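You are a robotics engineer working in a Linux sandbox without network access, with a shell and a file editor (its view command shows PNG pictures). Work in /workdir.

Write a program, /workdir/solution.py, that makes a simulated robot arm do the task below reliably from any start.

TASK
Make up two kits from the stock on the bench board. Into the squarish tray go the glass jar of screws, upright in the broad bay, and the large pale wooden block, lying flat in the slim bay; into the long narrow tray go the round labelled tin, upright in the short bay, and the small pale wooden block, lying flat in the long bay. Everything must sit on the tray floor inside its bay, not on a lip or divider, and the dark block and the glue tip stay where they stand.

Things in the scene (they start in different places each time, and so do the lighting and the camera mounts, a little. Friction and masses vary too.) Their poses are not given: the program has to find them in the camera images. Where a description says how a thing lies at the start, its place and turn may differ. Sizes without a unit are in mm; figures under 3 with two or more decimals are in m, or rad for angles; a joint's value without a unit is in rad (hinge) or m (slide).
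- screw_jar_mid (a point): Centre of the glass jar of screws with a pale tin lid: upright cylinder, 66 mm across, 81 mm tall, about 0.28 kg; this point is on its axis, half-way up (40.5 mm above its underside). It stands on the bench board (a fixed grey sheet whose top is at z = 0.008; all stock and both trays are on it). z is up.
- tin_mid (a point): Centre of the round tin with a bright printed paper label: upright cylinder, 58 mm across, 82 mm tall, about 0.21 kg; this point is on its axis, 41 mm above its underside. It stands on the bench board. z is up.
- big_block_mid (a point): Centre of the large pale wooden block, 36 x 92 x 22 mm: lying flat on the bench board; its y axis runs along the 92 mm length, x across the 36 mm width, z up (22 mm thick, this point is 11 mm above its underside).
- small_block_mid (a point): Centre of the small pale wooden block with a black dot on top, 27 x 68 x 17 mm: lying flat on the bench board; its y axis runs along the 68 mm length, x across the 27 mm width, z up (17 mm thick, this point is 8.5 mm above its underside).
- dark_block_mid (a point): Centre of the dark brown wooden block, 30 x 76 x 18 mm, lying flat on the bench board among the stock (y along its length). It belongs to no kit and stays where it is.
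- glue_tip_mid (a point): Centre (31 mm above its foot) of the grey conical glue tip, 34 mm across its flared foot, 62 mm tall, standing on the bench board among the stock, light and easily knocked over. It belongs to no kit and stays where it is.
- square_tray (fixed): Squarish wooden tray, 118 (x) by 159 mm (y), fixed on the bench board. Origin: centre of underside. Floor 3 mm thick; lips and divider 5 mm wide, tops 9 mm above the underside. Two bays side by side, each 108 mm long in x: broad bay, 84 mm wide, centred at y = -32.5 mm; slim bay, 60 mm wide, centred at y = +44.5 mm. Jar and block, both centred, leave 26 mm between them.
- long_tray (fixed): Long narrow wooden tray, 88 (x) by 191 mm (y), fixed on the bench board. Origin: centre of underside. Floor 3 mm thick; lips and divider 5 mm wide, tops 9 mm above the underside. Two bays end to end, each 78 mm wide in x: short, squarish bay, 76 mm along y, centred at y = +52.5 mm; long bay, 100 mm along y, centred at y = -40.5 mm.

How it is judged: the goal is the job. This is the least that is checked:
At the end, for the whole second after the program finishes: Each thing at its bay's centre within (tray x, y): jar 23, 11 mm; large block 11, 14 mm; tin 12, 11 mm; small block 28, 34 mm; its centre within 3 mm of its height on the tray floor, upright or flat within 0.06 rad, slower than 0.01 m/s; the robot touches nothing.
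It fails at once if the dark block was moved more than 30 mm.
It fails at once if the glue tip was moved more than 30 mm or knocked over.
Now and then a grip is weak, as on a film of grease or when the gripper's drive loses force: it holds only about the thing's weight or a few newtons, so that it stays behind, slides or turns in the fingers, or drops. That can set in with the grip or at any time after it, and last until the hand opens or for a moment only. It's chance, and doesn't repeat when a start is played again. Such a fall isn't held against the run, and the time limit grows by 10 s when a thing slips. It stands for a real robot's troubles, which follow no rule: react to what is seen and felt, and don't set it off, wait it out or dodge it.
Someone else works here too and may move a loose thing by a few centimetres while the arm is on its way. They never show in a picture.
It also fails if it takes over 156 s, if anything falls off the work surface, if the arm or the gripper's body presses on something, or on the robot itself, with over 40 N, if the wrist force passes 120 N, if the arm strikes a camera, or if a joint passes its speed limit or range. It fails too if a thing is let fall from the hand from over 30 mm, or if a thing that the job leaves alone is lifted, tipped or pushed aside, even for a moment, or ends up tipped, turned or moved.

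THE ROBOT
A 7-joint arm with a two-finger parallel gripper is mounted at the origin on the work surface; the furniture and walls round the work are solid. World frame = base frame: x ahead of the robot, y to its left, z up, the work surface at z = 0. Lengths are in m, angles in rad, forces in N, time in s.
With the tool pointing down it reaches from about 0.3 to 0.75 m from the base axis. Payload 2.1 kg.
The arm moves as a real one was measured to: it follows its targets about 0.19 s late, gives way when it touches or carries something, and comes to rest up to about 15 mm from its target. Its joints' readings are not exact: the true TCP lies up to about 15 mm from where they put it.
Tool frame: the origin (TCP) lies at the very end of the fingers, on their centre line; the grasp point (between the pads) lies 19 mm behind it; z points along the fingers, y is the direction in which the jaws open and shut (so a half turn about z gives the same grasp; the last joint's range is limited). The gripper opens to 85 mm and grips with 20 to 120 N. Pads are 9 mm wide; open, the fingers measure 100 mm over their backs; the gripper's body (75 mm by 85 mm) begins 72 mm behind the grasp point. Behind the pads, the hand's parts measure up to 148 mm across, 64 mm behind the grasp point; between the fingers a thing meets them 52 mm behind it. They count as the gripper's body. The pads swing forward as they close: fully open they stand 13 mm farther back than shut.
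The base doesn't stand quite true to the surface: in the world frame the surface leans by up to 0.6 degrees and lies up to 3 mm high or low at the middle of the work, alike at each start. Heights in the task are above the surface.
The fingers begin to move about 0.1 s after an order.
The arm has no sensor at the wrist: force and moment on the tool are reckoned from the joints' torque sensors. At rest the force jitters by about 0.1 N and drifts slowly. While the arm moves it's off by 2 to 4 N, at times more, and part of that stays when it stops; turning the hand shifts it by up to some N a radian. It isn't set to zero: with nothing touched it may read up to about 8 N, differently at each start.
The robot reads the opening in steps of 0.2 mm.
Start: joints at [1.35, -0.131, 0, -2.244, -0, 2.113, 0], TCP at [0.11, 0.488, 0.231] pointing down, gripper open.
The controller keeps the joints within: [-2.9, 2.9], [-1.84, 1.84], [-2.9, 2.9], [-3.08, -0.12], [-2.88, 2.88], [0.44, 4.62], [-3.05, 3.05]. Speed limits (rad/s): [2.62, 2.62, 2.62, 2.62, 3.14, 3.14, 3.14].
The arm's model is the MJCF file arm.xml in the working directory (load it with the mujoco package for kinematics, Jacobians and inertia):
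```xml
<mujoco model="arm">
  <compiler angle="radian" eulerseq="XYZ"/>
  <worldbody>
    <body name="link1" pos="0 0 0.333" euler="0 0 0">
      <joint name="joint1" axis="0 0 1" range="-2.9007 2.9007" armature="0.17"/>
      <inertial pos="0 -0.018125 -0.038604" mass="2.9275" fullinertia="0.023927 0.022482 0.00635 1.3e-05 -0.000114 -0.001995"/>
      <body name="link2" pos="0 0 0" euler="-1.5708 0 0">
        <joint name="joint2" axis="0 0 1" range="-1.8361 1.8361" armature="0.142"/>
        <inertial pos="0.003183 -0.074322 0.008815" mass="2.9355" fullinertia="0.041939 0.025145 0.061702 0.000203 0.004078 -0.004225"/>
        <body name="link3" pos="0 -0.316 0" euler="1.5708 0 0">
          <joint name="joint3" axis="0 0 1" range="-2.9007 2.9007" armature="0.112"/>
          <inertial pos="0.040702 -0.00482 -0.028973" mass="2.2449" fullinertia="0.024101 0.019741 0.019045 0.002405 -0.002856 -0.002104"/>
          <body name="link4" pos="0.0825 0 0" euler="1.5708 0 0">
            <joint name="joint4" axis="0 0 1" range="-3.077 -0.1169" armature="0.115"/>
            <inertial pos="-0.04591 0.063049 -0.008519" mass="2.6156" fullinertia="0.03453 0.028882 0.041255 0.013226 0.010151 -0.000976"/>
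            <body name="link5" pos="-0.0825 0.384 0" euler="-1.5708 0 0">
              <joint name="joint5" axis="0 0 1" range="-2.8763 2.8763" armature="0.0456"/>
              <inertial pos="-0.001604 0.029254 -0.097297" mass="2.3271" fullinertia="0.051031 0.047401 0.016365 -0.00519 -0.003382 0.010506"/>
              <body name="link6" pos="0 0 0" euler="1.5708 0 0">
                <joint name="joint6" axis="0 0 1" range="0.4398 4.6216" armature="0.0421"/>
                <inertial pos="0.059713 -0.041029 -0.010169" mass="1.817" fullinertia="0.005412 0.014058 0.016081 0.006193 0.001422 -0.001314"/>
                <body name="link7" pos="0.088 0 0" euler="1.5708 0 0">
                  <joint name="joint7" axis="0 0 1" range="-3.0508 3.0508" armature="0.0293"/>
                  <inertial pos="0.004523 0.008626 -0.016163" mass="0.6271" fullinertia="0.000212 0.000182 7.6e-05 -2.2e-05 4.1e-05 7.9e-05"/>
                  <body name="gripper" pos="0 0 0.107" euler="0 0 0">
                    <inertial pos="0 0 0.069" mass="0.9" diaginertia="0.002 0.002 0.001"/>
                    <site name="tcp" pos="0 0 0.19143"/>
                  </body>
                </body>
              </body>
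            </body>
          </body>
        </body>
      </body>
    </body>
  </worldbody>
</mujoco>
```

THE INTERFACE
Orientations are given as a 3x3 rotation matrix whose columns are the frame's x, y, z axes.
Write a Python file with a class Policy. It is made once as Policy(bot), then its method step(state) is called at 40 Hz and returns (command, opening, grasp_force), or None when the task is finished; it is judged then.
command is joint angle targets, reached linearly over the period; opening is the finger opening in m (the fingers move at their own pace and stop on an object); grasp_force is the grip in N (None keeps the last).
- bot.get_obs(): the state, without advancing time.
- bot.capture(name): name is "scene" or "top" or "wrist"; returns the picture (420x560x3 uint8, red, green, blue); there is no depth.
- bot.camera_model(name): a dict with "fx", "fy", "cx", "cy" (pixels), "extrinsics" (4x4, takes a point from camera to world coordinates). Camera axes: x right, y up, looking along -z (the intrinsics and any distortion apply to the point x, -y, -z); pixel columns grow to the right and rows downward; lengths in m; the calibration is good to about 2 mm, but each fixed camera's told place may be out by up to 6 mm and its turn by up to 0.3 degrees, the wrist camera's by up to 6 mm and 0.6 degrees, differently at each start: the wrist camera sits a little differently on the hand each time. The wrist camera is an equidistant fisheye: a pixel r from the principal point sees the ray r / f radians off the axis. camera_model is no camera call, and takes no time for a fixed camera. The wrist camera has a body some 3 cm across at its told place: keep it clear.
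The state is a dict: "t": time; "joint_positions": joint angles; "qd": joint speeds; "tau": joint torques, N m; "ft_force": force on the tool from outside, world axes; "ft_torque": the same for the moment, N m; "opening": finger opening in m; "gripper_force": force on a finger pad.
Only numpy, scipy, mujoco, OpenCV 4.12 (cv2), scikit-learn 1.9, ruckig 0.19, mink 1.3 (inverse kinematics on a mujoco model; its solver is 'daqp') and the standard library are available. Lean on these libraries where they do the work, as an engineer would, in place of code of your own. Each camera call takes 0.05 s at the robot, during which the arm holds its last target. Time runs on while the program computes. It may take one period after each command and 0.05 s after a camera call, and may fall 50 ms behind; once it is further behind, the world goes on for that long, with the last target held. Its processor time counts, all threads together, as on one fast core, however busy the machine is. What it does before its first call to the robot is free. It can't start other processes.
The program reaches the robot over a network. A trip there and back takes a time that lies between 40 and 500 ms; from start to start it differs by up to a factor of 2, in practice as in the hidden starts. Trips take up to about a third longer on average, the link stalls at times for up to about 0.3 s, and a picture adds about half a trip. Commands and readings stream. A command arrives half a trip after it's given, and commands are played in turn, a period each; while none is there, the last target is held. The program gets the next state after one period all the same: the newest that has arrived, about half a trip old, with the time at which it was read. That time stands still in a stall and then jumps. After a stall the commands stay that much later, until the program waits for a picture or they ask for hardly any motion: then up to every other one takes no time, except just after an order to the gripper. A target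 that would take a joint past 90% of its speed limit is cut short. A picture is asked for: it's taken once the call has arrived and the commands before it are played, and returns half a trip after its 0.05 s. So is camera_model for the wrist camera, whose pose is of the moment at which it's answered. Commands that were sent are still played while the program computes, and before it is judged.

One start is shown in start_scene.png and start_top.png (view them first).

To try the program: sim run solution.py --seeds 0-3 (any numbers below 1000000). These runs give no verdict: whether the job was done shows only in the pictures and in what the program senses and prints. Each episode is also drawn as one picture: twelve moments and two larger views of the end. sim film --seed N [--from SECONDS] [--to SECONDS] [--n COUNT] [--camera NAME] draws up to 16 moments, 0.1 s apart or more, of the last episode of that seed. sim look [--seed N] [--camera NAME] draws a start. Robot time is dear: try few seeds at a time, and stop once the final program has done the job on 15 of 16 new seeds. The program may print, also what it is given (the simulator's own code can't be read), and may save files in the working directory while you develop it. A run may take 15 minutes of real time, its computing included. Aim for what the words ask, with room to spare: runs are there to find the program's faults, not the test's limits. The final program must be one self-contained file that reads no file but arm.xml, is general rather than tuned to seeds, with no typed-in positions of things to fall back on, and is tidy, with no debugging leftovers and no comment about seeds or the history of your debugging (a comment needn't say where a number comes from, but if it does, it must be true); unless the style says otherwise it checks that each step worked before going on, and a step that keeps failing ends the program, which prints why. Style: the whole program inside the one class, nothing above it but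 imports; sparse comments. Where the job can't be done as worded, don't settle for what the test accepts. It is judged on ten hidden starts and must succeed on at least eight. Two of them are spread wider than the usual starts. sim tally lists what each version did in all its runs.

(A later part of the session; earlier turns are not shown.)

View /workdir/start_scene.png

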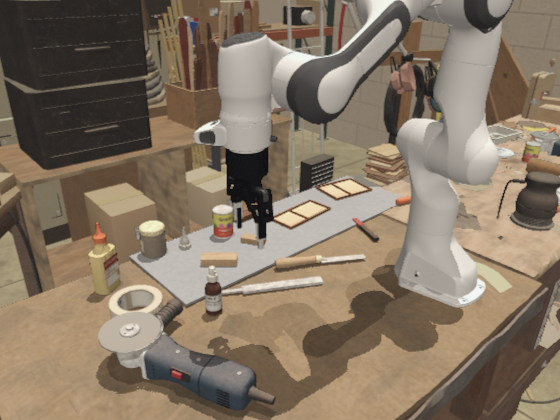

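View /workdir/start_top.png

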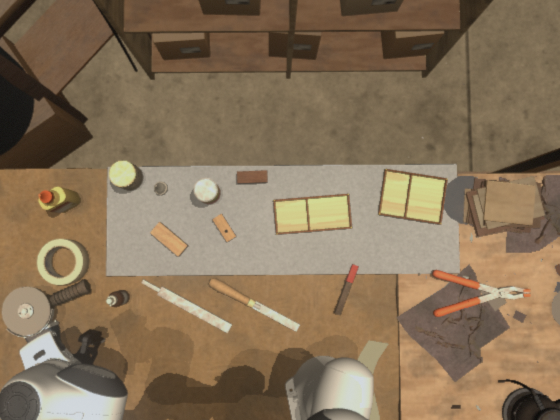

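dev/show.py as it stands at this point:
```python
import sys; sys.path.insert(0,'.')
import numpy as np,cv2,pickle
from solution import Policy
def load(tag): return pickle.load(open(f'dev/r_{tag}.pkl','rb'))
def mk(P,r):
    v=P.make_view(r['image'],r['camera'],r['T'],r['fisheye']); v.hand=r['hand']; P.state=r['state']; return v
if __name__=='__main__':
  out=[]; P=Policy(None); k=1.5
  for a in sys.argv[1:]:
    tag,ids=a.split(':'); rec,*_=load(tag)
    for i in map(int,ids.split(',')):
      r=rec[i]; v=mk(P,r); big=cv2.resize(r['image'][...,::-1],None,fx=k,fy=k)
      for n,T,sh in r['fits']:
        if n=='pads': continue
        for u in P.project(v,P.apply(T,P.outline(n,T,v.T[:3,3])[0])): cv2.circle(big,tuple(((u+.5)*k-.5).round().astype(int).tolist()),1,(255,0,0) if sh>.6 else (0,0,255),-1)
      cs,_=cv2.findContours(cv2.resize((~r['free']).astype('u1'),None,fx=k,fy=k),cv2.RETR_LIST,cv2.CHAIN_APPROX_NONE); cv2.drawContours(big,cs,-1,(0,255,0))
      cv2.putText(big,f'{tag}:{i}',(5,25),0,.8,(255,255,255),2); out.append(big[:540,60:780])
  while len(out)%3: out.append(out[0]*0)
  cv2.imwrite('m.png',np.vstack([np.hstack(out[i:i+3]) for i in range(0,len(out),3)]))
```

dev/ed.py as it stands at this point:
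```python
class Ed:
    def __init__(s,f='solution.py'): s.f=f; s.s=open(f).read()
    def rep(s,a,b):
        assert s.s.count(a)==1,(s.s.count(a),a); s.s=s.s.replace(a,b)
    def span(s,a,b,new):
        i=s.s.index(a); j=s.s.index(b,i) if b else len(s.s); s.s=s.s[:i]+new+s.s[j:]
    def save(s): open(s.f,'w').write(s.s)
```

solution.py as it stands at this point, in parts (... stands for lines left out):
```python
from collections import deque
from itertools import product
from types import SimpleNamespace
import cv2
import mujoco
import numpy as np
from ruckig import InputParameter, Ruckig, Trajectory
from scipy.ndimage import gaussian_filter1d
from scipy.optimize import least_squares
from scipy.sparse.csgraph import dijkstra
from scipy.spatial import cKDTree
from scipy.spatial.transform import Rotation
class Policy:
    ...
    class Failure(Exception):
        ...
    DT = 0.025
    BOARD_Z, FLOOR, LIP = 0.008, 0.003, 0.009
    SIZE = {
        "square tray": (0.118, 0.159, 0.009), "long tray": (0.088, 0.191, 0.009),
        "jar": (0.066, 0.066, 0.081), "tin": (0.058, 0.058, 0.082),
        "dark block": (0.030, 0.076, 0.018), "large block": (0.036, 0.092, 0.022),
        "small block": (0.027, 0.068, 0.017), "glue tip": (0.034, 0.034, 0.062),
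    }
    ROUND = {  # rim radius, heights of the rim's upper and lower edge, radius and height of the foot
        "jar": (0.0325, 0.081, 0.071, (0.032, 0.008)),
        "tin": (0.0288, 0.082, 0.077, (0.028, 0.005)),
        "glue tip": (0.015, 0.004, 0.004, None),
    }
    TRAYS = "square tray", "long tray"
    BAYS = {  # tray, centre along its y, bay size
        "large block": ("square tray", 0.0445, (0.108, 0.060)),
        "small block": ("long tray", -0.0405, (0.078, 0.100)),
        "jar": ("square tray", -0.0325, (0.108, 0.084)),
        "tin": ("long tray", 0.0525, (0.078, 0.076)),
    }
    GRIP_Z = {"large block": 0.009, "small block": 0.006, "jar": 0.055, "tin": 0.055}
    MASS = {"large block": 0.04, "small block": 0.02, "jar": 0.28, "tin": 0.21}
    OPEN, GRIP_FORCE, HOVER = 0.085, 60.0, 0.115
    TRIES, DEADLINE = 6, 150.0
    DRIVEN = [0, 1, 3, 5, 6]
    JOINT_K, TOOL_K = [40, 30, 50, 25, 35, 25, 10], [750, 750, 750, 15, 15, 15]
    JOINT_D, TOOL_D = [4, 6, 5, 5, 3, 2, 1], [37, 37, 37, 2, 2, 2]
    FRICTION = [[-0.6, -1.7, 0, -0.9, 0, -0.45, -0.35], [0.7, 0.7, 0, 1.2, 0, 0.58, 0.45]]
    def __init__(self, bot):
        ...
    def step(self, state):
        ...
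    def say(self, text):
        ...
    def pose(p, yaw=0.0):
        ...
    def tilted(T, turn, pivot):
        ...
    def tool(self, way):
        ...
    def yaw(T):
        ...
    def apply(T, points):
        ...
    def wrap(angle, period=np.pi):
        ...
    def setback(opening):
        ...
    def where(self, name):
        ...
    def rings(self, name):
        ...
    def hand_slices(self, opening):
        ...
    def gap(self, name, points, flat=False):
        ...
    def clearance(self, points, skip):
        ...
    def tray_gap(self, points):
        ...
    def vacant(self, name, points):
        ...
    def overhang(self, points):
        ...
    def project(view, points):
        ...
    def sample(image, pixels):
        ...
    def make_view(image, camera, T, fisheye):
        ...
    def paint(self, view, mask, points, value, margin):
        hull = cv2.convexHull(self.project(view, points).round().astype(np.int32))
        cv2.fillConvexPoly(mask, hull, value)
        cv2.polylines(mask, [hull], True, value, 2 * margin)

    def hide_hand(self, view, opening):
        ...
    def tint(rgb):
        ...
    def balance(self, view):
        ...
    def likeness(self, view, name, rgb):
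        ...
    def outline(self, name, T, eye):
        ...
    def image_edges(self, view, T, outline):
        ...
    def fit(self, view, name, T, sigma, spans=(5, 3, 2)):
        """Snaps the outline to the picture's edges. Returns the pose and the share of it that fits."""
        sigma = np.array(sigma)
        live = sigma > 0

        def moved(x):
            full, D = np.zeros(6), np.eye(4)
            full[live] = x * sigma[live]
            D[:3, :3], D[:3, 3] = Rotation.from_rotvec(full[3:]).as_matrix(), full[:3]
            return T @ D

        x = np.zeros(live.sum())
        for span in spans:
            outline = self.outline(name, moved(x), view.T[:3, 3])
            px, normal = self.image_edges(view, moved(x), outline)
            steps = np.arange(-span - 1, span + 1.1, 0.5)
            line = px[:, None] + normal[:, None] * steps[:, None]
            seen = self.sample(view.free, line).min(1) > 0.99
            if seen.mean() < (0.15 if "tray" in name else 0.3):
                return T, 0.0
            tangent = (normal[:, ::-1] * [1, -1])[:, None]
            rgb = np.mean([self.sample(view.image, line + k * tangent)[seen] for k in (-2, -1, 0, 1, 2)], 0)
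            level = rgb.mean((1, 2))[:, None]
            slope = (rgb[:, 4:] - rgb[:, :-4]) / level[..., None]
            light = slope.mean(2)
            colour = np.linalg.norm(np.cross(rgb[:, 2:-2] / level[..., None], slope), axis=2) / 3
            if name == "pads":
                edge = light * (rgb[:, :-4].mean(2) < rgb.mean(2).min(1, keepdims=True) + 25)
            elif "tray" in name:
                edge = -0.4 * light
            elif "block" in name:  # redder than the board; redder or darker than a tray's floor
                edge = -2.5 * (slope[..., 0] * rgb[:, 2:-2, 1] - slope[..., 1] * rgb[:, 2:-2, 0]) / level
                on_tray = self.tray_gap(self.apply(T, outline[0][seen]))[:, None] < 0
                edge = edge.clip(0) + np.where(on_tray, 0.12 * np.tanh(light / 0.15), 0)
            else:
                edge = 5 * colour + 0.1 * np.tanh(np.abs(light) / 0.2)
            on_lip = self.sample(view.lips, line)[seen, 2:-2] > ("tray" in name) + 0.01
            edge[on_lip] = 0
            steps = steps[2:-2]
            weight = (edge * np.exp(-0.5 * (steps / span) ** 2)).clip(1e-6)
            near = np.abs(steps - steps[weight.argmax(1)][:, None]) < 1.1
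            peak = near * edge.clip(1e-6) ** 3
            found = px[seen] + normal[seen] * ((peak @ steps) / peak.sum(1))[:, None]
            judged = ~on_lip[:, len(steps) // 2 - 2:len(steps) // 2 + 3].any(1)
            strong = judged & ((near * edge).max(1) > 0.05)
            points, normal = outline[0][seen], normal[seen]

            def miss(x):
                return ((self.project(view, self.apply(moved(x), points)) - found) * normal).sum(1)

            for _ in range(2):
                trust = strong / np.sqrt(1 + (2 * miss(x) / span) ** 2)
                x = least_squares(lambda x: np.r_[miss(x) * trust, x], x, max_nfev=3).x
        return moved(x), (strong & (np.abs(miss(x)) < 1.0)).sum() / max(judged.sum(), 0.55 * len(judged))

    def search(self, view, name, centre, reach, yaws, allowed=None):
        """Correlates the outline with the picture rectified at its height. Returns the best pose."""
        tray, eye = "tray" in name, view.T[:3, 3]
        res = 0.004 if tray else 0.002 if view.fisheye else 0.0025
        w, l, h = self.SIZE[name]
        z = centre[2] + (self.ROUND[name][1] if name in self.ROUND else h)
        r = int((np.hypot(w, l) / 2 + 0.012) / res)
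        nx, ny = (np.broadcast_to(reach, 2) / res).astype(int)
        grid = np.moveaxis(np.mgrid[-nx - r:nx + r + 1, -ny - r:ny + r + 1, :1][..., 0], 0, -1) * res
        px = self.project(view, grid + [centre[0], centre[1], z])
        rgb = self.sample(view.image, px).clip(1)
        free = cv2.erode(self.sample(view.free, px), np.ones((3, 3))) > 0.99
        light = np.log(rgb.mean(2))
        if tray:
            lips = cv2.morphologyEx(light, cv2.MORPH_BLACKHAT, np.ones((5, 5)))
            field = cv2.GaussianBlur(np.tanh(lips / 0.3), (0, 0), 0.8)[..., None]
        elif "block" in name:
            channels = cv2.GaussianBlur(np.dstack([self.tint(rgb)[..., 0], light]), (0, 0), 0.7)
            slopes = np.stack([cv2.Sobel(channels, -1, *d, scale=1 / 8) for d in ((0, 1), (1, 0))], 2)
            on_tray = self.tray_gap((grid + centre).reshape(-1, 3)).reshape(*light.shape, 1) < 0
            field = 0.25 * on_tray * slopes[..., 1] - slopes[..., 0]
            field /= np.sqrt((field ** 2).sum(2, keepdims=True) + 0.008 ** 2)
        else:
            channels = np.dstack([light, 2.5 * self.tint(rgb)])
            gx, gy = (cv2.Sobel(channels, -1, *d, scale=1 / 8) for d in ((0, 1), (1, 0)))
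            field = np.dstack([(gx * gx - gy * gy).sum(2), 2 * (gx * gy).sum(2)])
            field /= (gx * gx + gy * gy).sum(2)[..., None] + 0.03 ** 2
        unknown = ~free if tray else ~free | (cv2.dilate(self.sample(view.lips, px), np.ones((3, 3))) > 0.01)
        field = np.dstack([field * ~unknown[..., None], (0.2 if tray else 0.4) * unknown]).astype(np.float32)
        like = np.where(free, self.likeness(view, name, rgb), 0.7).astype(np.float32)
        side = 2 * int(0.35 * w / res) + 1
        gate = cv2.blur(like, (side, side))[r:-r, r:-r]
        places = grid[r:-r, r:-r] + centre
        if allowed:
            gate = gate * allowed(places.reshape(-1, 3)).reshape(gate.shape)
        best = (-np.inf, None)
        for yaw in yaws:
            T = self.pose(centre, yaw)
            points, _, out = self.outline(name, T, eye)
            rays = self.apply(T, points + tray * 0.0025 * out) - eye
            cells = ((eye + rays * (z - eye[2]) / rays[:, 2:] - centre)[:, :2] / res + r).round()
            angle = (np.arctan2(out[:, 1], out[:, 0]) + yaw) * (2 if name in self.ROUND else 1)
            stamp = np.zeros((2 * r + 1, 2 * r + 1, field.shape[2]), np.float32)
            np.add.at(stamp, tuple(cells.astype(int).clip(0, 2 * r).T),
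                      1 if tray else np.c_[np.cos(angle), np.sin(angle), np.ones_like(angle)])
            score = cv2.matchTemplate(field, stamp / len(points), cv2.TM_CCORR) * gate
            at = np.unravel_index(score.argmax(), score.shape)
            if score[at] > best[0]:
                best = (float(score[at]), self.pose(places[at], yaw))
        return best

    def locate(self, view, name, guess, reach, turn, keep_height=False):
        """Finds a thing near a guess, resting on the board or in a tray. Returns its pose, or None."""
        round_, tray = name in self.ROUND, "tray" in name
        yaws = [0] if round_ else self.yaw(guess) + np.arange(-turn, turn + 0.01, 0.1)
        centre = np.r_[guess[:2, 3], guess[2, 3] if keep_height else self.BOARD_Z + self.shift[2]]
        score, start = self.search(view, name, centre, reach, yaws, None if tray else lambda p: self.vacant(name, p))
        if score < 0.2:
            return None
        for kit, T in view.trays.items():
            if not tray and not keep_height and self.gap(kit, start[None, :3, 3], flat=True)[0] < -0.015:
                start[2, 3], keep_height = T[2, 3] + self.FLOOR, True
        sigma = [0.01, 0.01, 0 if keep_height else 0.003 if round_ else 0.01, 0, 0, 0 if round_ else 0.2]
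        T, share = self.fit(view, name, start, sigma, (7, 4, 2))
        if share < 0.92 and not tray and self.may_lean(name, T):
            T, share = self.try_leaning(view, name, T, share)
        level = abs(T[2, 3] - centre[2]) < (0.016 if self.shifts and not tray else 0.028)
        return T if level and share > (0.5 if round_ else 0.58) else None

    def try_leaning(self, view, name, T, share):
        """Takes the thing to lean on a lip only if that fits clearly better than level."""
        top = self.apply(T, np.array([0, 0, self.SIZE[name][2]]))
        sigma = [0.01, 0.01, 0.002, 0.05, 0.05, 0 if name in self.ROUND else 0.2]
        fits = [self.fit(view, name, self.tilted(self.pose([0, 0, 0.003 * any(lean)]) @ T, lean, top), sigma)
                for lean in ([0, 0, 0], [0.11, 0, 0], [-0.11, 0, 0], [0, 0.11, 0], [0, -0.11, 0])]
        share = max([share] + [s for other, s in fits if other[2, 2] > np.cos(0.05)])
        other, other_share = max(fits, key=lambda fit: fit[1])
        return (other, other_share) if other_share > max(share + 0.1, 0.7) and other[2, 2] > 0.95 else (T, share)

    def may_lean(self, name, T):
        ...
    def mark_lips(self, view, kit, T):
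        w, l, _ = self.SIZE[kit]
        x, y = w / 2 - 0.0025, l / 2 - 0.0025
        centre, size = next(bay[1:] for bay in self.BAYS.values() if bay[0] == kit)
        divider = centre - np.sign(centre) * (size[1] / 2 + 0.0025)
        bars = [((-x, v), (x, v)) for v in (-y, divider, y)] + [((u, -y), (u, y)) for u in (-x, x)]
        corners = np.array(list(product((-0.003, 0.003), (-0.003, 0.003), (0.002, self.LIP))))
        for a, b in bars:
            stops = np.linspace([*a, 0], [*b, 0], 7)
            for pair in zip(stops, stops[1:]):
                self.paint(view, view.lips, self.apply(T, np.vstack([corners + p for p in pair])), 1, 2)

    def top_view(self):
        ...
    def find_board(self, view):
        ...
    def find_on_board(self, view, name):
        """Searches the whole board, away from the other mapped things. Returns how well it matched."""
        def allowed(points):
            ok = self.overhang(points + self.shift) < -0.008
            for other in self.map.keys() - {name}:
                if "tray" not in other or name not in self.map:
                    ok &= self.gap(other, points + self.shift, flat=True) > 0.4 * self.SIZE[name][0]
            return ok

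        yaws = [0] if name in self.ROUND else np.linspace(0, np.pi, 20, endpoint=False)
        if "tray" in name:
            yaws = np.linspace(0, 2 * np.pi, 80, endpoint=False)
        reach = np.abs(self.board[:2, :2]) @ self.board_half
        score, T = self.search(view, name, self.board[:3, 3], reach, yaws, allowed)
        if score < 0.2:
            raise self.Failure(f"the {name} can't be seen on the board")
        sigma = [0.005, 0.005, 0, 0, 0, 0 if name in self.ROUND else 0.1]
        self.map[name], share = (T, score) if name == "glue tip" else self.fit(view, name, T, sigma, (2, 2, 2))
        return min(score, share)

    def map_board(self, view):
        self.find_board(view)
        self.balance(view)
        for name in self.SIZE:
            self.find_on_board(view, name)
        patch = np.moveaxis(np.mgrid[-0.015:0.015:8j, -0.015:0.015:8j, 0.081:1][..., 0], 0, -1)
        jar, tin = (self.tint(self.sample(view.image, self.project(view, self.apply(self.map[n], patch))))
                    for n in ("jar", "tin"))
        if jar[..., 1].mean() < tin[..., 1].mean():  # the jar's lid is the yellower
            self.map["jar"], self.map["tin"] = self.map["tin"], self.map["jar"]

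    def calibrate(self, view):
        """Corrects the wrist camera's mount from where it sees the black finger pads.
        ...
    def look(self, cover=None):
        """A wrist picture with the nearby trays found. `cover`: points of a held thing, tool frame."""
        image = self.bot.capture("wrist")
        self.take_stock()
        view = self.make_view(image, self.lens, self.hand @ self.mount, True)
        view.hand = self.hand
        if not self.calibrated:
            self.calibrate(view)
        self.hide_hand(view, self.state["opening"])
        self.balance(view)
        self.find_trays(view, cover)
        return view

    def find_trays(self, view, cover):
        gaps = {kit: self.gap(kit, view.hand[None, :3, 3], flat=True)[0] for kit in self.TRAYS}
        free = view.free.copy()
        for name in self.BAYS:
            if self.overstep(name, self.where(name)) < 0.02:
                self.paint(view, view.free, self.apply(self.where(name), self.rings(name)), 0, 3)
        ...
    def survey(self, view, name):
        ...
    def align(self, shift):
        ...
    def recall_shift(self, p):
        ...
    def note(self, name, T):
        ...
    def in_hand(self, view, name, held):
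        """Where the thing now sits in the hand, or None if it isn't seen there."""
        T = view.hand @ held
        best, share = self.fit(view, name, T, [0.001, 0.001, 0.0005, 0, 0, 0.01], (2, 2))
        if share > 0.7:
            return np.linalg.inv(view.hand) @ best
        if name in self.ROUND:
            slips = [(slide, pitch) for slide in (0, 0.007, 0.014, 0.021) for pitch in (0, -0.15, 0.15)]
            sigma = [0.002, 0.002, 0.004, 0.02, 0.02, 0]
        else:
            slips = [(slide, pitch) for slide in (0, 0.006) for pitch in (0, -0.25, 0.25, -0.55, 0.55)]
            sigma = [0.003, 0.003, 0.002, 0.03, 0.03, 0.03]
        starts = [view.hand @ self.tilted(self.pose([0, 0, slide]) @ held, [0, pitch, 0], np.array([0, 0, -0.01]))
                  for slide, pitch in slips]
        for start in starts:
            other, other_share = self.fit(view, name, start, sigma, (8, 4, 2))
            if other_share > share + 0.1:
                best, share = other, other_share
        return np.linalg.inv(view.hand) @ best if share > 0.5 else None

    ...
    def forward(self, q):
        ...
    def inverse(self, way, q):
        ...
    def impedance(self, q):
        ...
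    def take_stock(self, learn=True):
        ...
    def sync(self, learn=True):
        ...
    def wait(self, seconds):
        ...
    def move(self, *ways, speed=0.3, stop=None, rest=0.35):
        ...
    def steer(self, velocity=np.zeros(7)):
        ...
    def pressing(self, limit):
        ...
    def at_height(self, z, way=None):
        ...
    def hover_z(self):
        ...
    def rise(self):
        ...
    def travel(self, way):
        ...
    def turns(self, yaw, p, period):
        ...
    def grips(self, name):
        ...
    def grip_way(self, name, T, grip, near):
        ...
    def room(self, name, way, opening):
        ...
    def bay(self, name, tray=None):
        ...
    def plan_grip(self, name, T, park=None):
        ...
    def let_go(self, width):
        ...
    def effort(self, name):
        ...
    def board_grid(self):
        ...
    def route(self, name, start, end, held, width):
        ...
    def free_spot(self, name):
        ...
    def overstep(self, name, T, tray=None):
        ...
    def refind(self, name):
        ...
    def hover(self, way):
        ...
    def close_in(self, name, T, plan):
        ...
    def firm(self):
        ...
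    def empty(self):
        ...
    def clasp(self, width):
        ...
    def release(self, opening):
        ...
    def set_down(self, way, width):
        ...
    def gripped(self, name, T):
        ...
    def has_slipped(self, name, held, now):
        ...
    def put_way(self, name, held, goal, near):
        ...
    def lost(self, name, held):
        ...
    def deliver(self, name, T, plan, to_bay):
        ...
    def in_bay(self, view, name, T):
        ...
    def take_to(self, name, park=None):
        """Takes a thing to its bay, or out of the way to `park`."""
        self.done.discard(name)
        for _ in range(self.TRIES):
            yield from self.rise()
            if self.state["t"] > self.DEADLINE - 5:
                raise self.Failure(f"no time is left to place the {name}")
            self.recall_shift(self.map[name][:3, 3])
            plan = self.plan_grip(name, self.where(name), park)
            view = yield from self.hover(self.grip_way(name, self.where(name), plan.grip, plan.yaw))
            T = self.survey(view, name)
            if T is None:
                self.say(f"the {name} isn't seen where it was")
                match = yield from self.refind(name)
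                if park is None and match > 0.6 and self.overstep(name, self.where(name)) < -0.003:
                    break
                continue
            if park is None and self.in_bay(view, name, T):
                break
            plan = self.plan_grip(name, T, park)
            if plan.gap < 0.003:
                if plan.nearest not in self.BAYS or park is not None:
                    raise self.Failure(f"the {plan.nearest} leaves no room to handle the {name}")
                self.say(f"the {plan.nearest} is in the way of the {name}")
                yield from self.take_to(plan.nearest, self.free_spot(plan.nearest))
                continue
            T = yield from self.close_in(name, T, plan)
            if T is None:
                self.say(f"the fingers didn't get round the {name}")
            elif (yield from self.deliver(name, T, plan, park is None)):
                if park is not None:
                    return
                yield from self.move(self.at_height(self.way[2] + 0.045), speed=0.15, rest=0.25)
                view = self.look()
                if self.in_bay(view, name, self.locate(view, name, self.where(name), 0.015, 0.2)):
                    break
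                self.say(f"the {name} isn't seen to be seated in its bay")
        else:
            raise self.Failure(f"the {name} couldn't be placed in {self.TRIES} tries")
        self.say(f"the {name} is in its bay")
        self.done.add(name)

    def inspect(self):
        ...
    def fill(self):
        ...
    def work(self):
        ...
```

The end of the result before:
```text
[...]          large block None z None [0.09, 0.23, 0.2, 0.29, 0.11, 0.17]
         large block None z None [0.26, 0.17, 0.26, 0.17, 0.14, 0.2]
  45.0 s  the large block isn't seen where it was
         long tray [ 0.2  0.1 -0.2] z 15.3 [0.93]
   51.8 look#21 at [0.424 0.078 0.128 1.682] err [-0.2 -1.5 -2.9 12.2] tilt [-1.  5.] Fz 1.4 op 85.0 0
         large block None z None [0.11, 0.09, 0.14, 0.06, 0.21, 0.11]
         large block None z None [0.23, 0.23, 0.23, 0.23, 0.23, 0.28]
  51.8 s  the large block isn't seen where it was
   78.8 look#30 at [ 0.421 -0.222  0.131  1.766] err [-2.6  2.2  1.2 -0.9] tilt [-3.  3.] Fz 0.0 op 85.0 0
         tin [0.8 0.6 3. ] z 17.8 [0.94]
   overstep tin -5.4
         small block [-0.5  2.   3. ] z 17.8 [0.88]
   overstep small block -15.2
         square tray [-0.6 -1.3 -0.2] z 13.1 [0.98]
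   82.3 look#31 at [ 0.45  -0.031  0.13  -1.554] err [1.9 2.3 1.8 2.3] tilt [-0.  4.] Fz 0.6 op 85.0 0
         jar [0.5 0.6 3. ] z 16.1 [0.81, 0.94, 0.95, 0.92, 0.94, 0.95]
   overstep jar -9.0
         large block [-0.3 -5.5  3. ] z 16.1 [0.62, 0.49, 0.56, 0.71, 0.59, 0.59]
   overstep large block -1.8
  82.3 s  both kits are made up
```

```bash
cd /workdir; python dev/show.py 397:21,23 1917:31 6000:9,10,12,16,17,18; python - <<'E'
import sys; sys.path.insert(0,'dev')
from show import *
out=[]
for tag,ids in (('6000',(9,17)),('397',(21,23)),('1917',(31,7))):
  rec,*_=load(tag)
  for i in ids:
    r=rec[i]; im=r['image']; f=cv2.GaussianBlur(im.astype('f4')+8,(0,0),.8); S=np.s_[90:360,210:400]
    c=lambda x:cv2.cvtColor(np.clip(128+(x-np.median(x[150:250,270:330]))*700,0,255).astype('u1'),cv2.COLOR_GRAY2BGR)[S]
    out.append(cv2.resize(np.hstack([(255*(im[S][...,::-1]/255)**.7).astype('u1'),c(np.log(f[...,0]/f[...,1])),c(np.log(f[...,1]/f[...,2]))]),None,fx=1.8,fy=1.8))
cv2.imwrite('m2.png',np.vstack([np.hstack(out[i:i+2]) for i in range(0,6,2)]))
E
```

View /workdir/m.png

View /workdir/m2.png

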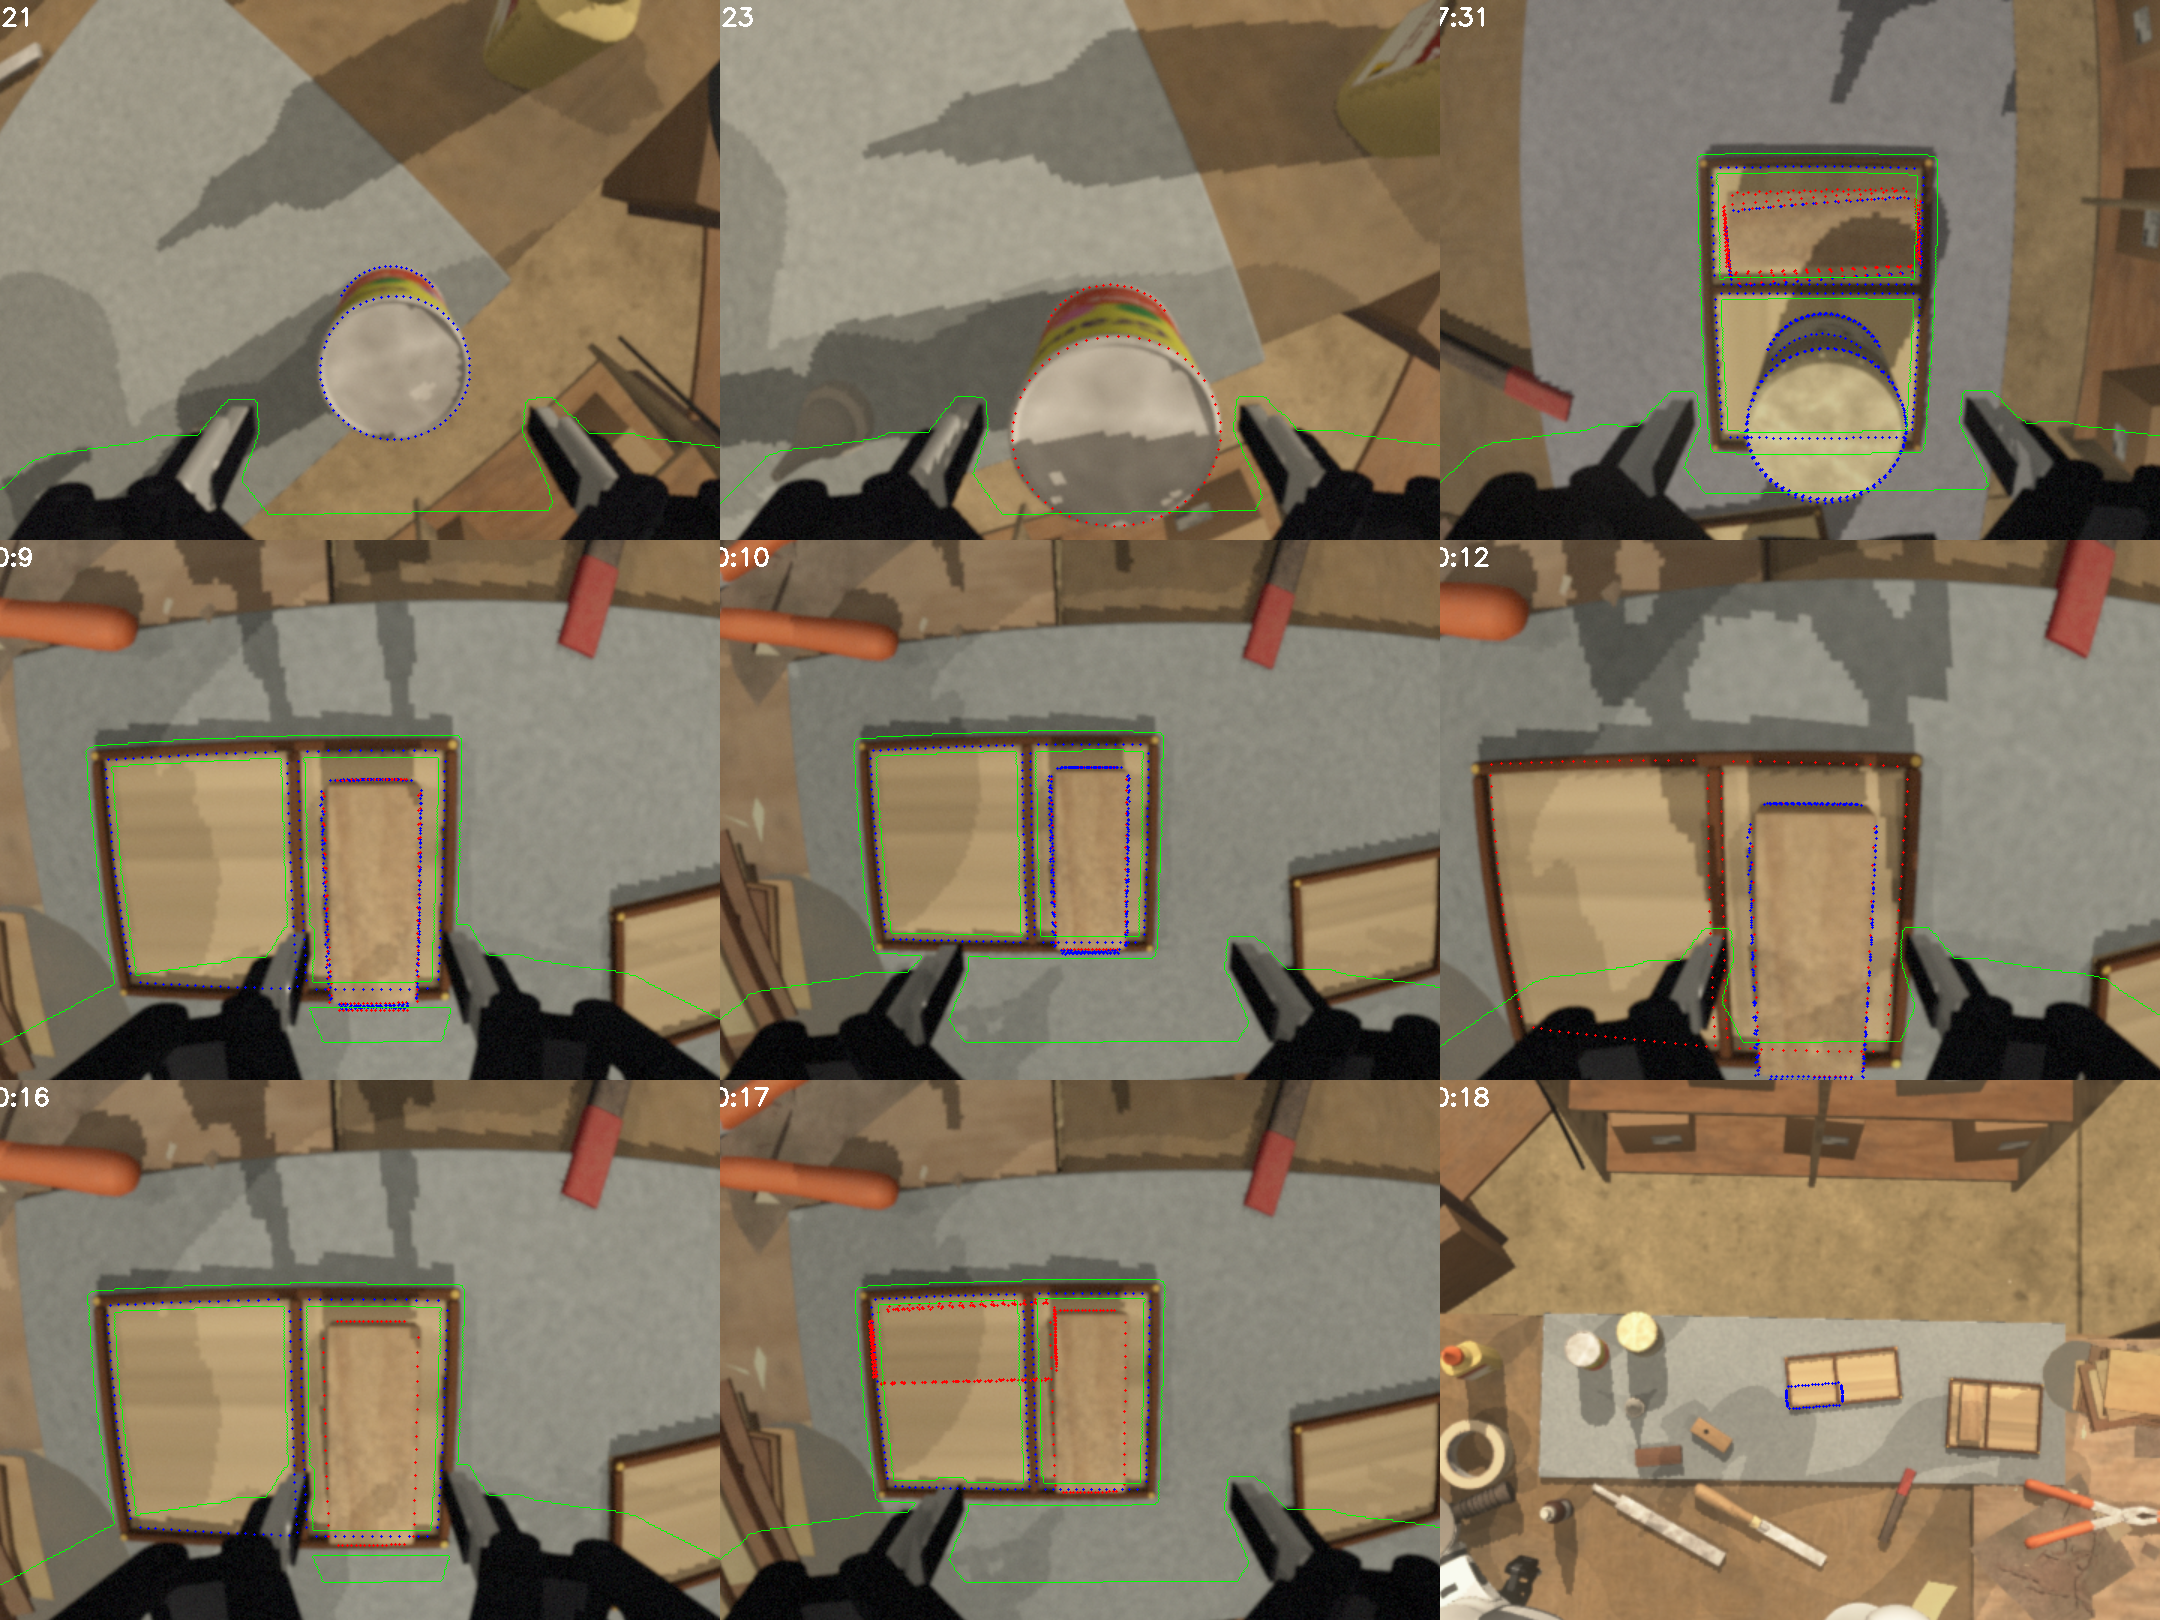

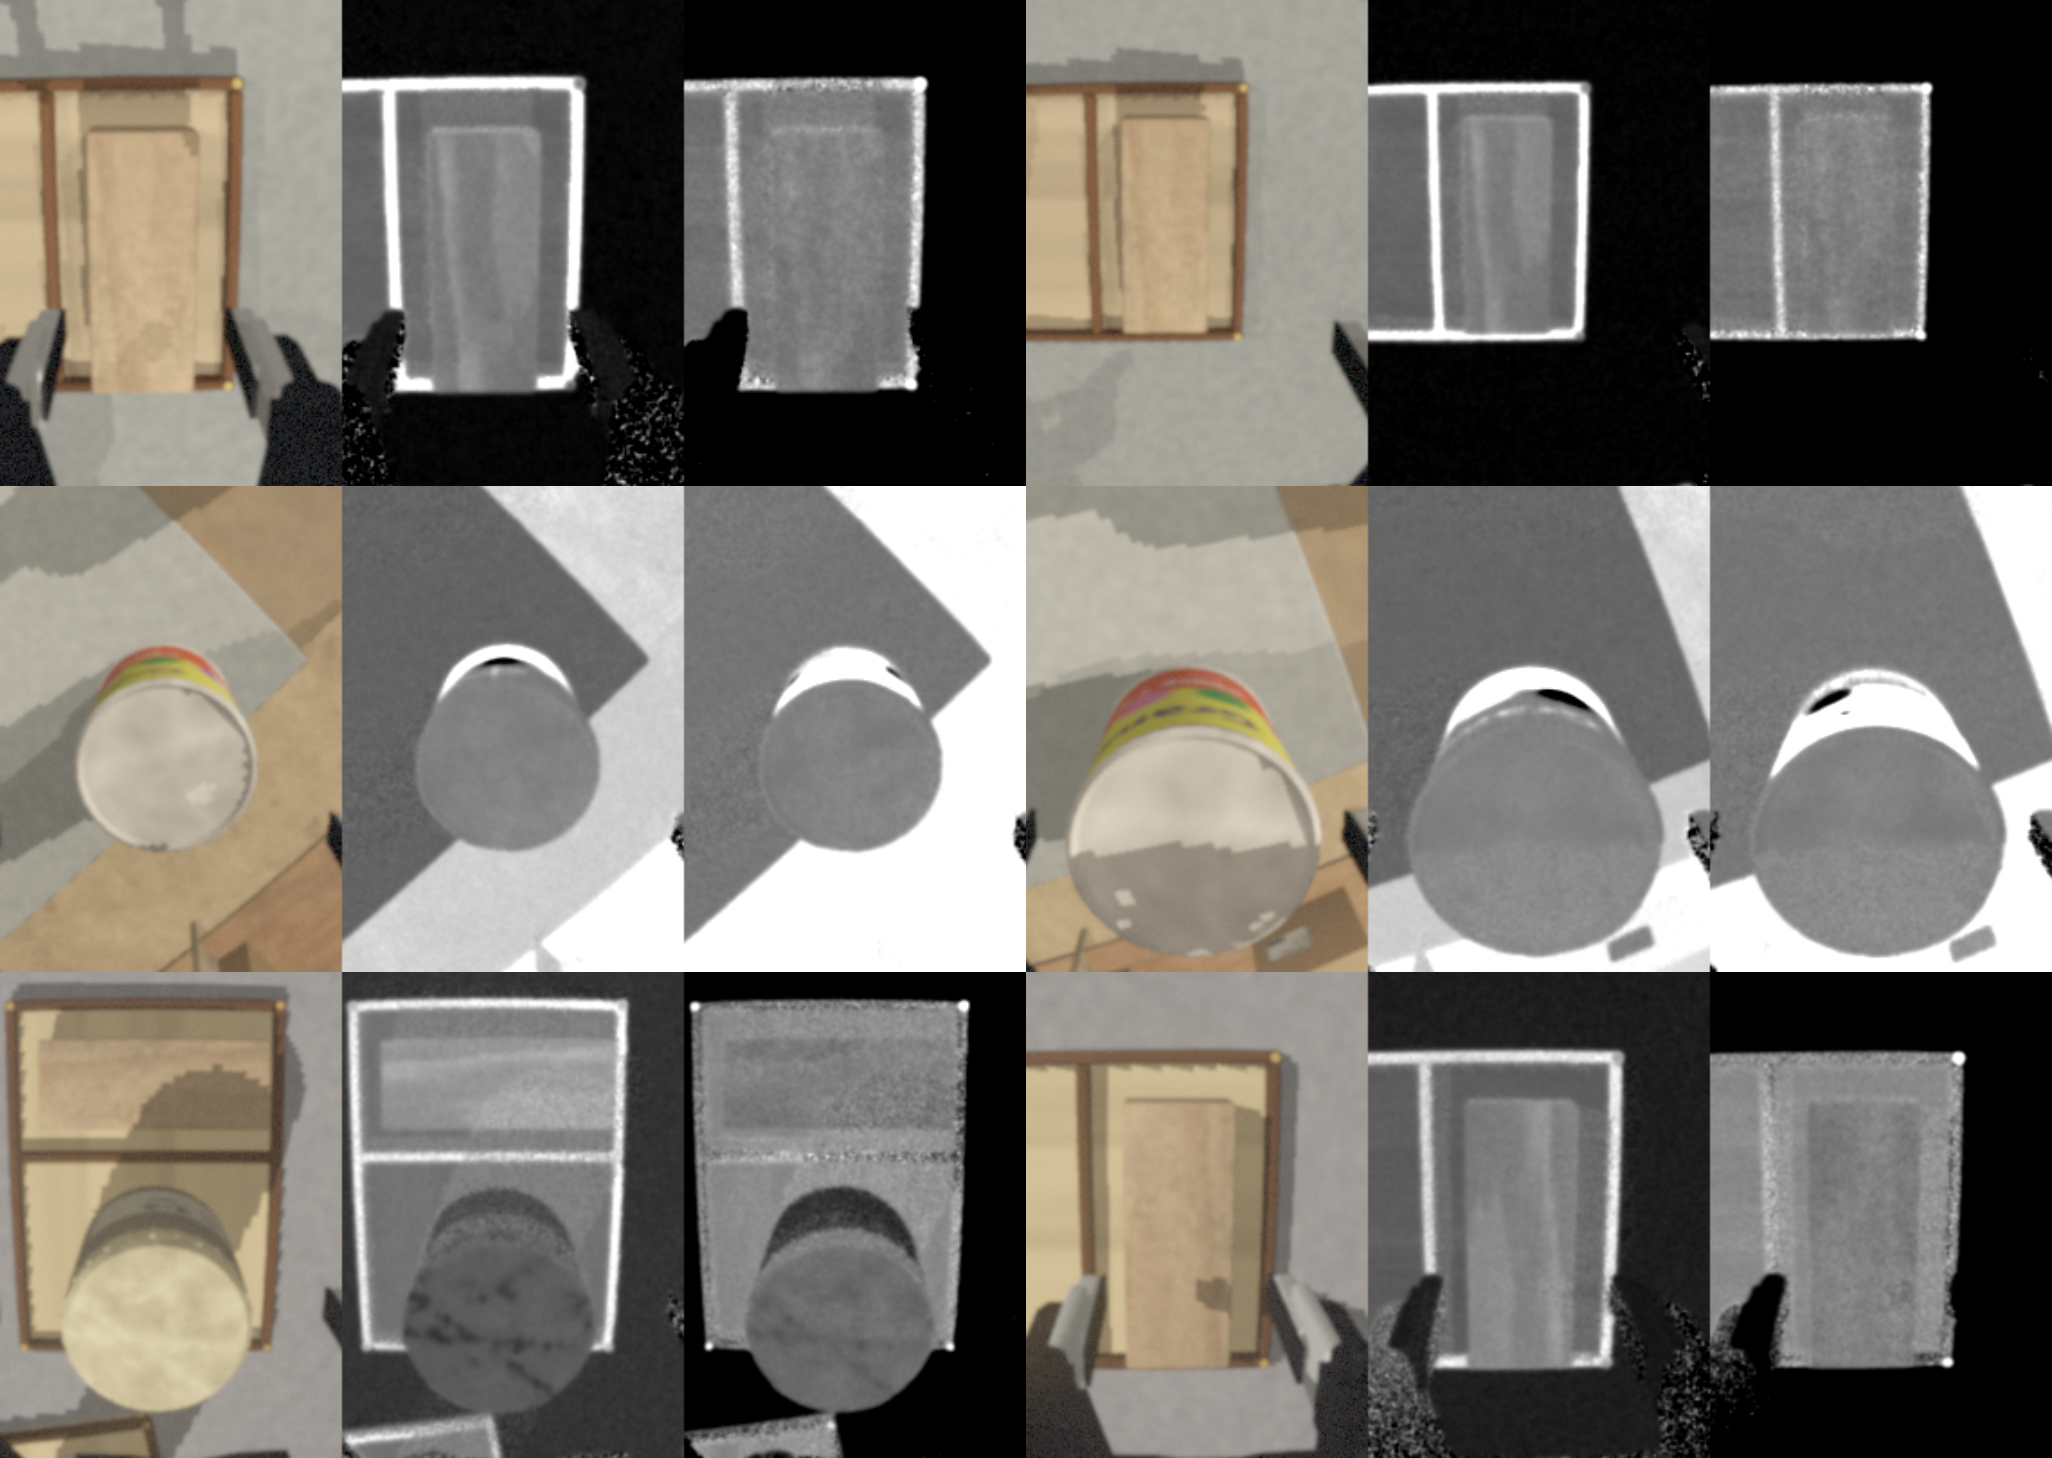

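```bash
cd /workdir; python - <<'E'
import sys; sys.path.insert(0,'dev')
from ed import Ed
e=Ed(); rep,span=e.rep,e.span
rep("trays={},\n","trays={}, darker=0,\n")
span('''            colour = np.linalg.norm(np.cross''',"            on_lip =",'''            mix = np.cross(rgb[:, 2:-2] / level[..., None], slope)
            if name == "pads":
                edge = light * (rgb[:, :-4].mean(2) < rgb.mean(2).min(1, keepdims=True) + 25)
            elif "tray" in name:  # lips are redder than the floor, in light or shade
                edge = -2.5 * mix[..., 2] - 0.05 * np.tanh(light / 0.2)
            elif "block" in name:  # redder than the board; redder or darker than a tray's floor
                edge = 2.5 * mix[..., 2].clip(0) + 0.12 * view.darker * np.tanh(light / 0.15)
                edge += 0.03 * np.tanh(np.abs(light) / 0.1)
            else:
                edge = 1.7 * np.linalg.norm(mix, axis=2) + 0.1 * np.tanh(np.abs(light) / 0.2)
''')
span('''            on_tray = self.tray_gap((grid''',"            field /= np.sqrt","            field = 0.25 * view.darker * slopes[..., 1] - slopes[..., 0]\n")
rep("        return moved(x), (strong & (np.abs(miss(x)) < 1.0)).sum()","        close = np.abs(miss(x)) < (1.6 if name in self.ROUND else 1.0)\n        return moved(x), (strong & close).sum()")
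span("    def locate(","    def try_leaning(",'''    def cues(self, name, T):
        on_tray = "block" in name and self.tray_gap(T[None, :3, 3])[0] < 0.02
        return (0, 1) if on_tray else (0,)

    def match(self, view, name, guess, reach, turn, keep_height):
        round_, tray = name in self.ROUND, name in self.TRAYS
        yaws = [0] if round_ else self.yaw(guess) + np.arange(-turn, turn + 0.01, 0.1)
        score, start = self.search(view, name, guess[:3, 3], reach, yaws,
                                   None if tray else lambda points: self.vacant(name, points))
        for kit, T in view.trays.items():
            if not tray and not keep_height and self.gap(kit, start[None, :3, 3], flat=True)[0] < -0.015:
                start[2, 3], keep_height = T[2, 3] + self.FLOOR, True
        sigma = [0.01, 0.01, 0 if keep_height else 0.003 if round_ else 0.01, 0, 0, 0 if round_ else 0.2]
        T, share = self.fit(view, name, start, sigma, (7, 4, 2) if view.fisheye else (2, 2, 2))
        level = abs(T[2, 3] - guess[2, 3]) < (0.016 if self.shifts and not tray else 0.028)
        return share * (score > 0.2) * level, view.darker, T

    def locate(self, view, name, guess, reach, turn, keep_height=False):
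        """Finds a thing near a guess, resting on the board or in a tray. Returns its pose, or None."""
        if not keep_height:
            guess = self.pose([*guess[:2, 3], self.BOARD_Z + self.shift[2]], self.yaw(guess))
        matches = []
        for view.darker in self.cues(name, guess):
            matches.append(self.match(view, name, guess, reach, turn, keep_height))
        share, view.darker, T = max(matches, key=lambda match: match[0])
        if 0 < share < 0.92 and view.fisheye and self.may_lean(name, T):
            T, share = self.try_leaning(view, name, T, share)
        view.darker = 0
        return T if share > 0.58 else None

''')
rep('''        best, share = self.fit(view, name, T, [0.001, 0.001, 0.0005, 0, 0, 0.01], (2, 2))
        if share > 0.7:''','''        fits = []
        for view.darker in self.cues(name, T):
            fits.append((*self.fit(view, name, T, [0.001, 0.001, 0.0005, 0, 0, 0.01], (2, 2)), view.darker))
        best, share, view.darker = max(fits, key=lambda fit: fit[1])
        if share > 0.7:''')
rep("np.vstack([corners + p for p in pair])), 1, 2)","np.vstack([corners + p for p in pair])), 1, 2 if view.fisheye else 0)")
rep("cv2.polylines(mask, [hull], True, value, 2 * margin)","cv2.polylines(mask, [hull], True, value, max(2 * margin, 1))")
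rep('''        self.balance(view)
        return self.find_on_board(view, name)
''','''        self.balance(view)
        for kit in self.TRAYS:
            view.trays[kit] = self.map[kit]
            self.mark_lips(view, kit, self.map[kit])
        T = self.locate(view, name, self.map[name], 0.02, 0.2)
        if T is None:
            self.find_on_board(view, name)
        else:
            self.note(name, T)
        return T
''')
rep('''                match = yield from self.refind(name)
                if park is None and match > 0.6 and self.overstep(name, self.where(name)) < -0.003:''','''                T = yield from self.refind(name)
                if park is None and T is not None and self.overstep(name, T) < -0.003:''')
rep('''        self.map[name], share = (T, score) if name == "glue tip" else self.fit(view, name, T, sigma, (2, 2, 2))
        return min(score, share)
''','''        self.map[name] = T if name == "glue tip" else self.fit(view, name, T, sigma, (2, 2, 2))[0]
''')
rep(" Returns how well it matched.","")
e.save()
E
cat > dev/bench.py <<'E'
import sys; sys.path.insert(0,'dev')
from show import *
np.set_printoptions(suppress=True,linewidth=200,precision=1)
from multiprocessing import Pool
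def go(tag):
  rec,log,board,half=load(tag); L=[]; tr=[]; dz=[]
  for i,r in enumerate(rec[1:],1):
    P=Policy(None); P.board,P.board_half=board,half; P.map=dict(r['map']); P.shift=r['shift']; P.shifts=[1]; P.way=np.zeros(4)
    for T in P.map.values(): T[2,3]=.008
    v=mk(P,r); sh=[]; f=P.fit
    def w(*a): x=f(*a); sh.append(round(x[1]*100)); return x
    P.fit=w
    if not r['fisheye']:
        P.shift=np.zeros(3); P.balance(v)
        for k in P.TRAYS: v.trays[k]=P.map[k]; P.mark_lips(v,k,P.map[k])
        T=P.locate(v,'large block',P.bay('large block'),.02,.2); L.append(f"top{i}:{sh}{None if T is None else round(1e3*P.overstep('large block',T))}"); continue
    if r['state']['gripper_force']>1: continue
    P.hide_hand(v,r['state']['opening']); P.balance(v); P.find_trays(v,None); tr+=sh
    for k,T in v.trays.items():
        o=[x for x in r['fits'] if x[0]==k and x[2]>.6]
        if o: dz.append((T[2,3]-o[0][1][2,3])*1e3)
    for name in P.BAYS:
      if np.linalg.norm(P.where(name)[:2,3]-r['hand'][:2,3])>.07: continue
      sh.clear(); T=P.locate(v,name,P.where(name),.02,.2); kit=P.BAYS[name][0]
      if T is None: L.append(f'\n   !!{i} {name} {sh}\n')
      elif P.overstep(name,T)<.03: L.append(f"{i}{name[0].upper()}:{max(sh)}/{1e3*P.overstep(name,T,v.trays.get(kit)):.0f}"+('TILT' if T[2,2]<.999 else ''))
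      elif max(sh)<75: L.append(f'low{i}{name[0]}:{sh}')
  return tag+' trays min %d dz %.1f '%(min(tr+[100]),np.mean(dz))+' '.join(L)
with Pool(4) as p: print(*p.map(go,sys.argv[1:]),sep='\n')
E
cp dev/r_6000.pkl dev/r_c.pkl; python dev/bench.py 8005 785 1504 8959 9253 2260 251 9891 1917 397 c 7036 a
```

```text
8005 trays min 99 dz 2.2 8L:100/-5 14S:87/-15 21J:98/-9 28T:100/-5 29S:100/-15 29T:100/-5 30L:100/-5 30J:100/-9
785 trays min 91 dz 1.4 8L:100/-7 16S:100/-14 22J:100/-7 28T:100/-8 29S:100/-14 29T:100/-8 30L:96/-7 30J:99/-7
1504 trays min 0 dz 1.7 11L:100/-5 19S:100/-13 26J:98/-8 33T:100/-8 34S:100/-13 34T:100/-7 35L:100/-5 35J:98/-8
8959 trays min 90 dz 2.6 7L:98/-7 22S:64/-16 29J:97/-8 36T:99/-9 37S:100/-16 37T:100/-9 38L:100/-6 38J:97/-9
9253 trays min 0 dz 1.4 7L:100/-7 14S:95/-15 22J:99/-9 29T:100/-9 30S:92/-15 30T:100/-9 31L:98/-7 31J:100/-9
2260 trays min 98 dz 1.9 9L:100/-6 15S:94/-16 22J:97/-8 29T:93/-8 30S:100/-16 30T:100/-7 31L:98/-6 31J:99/-8
251 trays min 94 dz 1.7 7L:98/-7 15S:100/-15 22J:98/-8 29T:100/-7 30S:92/-15 30T:100/-6 31L:83/-8 31J:98/-8
9891 trays min 98 dz 2.0 7L:100/-6 14S:100/-15 21J:95/-8 28T:100/-8 29S:100/-15 29T:100/-7 30L:100/-6 30J:98/-9
1917 trays min 60 dz 3.8 7L:100/-4 14S:100/-15 21J:98/-8 29T:100/-5 30S:100/-16 30T:100/-4 31L:100/-4 31J:97/-8
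397 trays min 94 dz 2.1 6L:100/-7 13S:97/-15 20J:100/-8 42T:100/-8 43S:100/-15 43T:97/-8 44L:100/-7 44J:100/-7
c trays min 94 dz 2.0 9L:98/-4 10L:93/-4 11L:95/-4 12L:98/-4 16L:98/-7 17L:96/-7 top18:[91, 98]16 
   !!19 large block [3, 26, 17, 23, 26, 19, 28]
 top20:[91, 100]15 
   !!21 large block [6, 14, 14, 27, 17, 14, 20]
 top22:[91, 98]15 
   !!23 large block [0, 31, 20, 26, 23, 17, 14]
 top24:[91, 98]15
7036 trays min 95 dz 0.9 6L:98/-5 13S:100/-15 19T:100/-8 26J:97/-8 27L:100/-5 27J:100/-9 28S:100/-15 28T:100/-9
a trays min 96 dz -1.4 7L:100/-7 14S:94/-16 22J:98/-9 top24:[100, 100]-7 30T:100/-7
```

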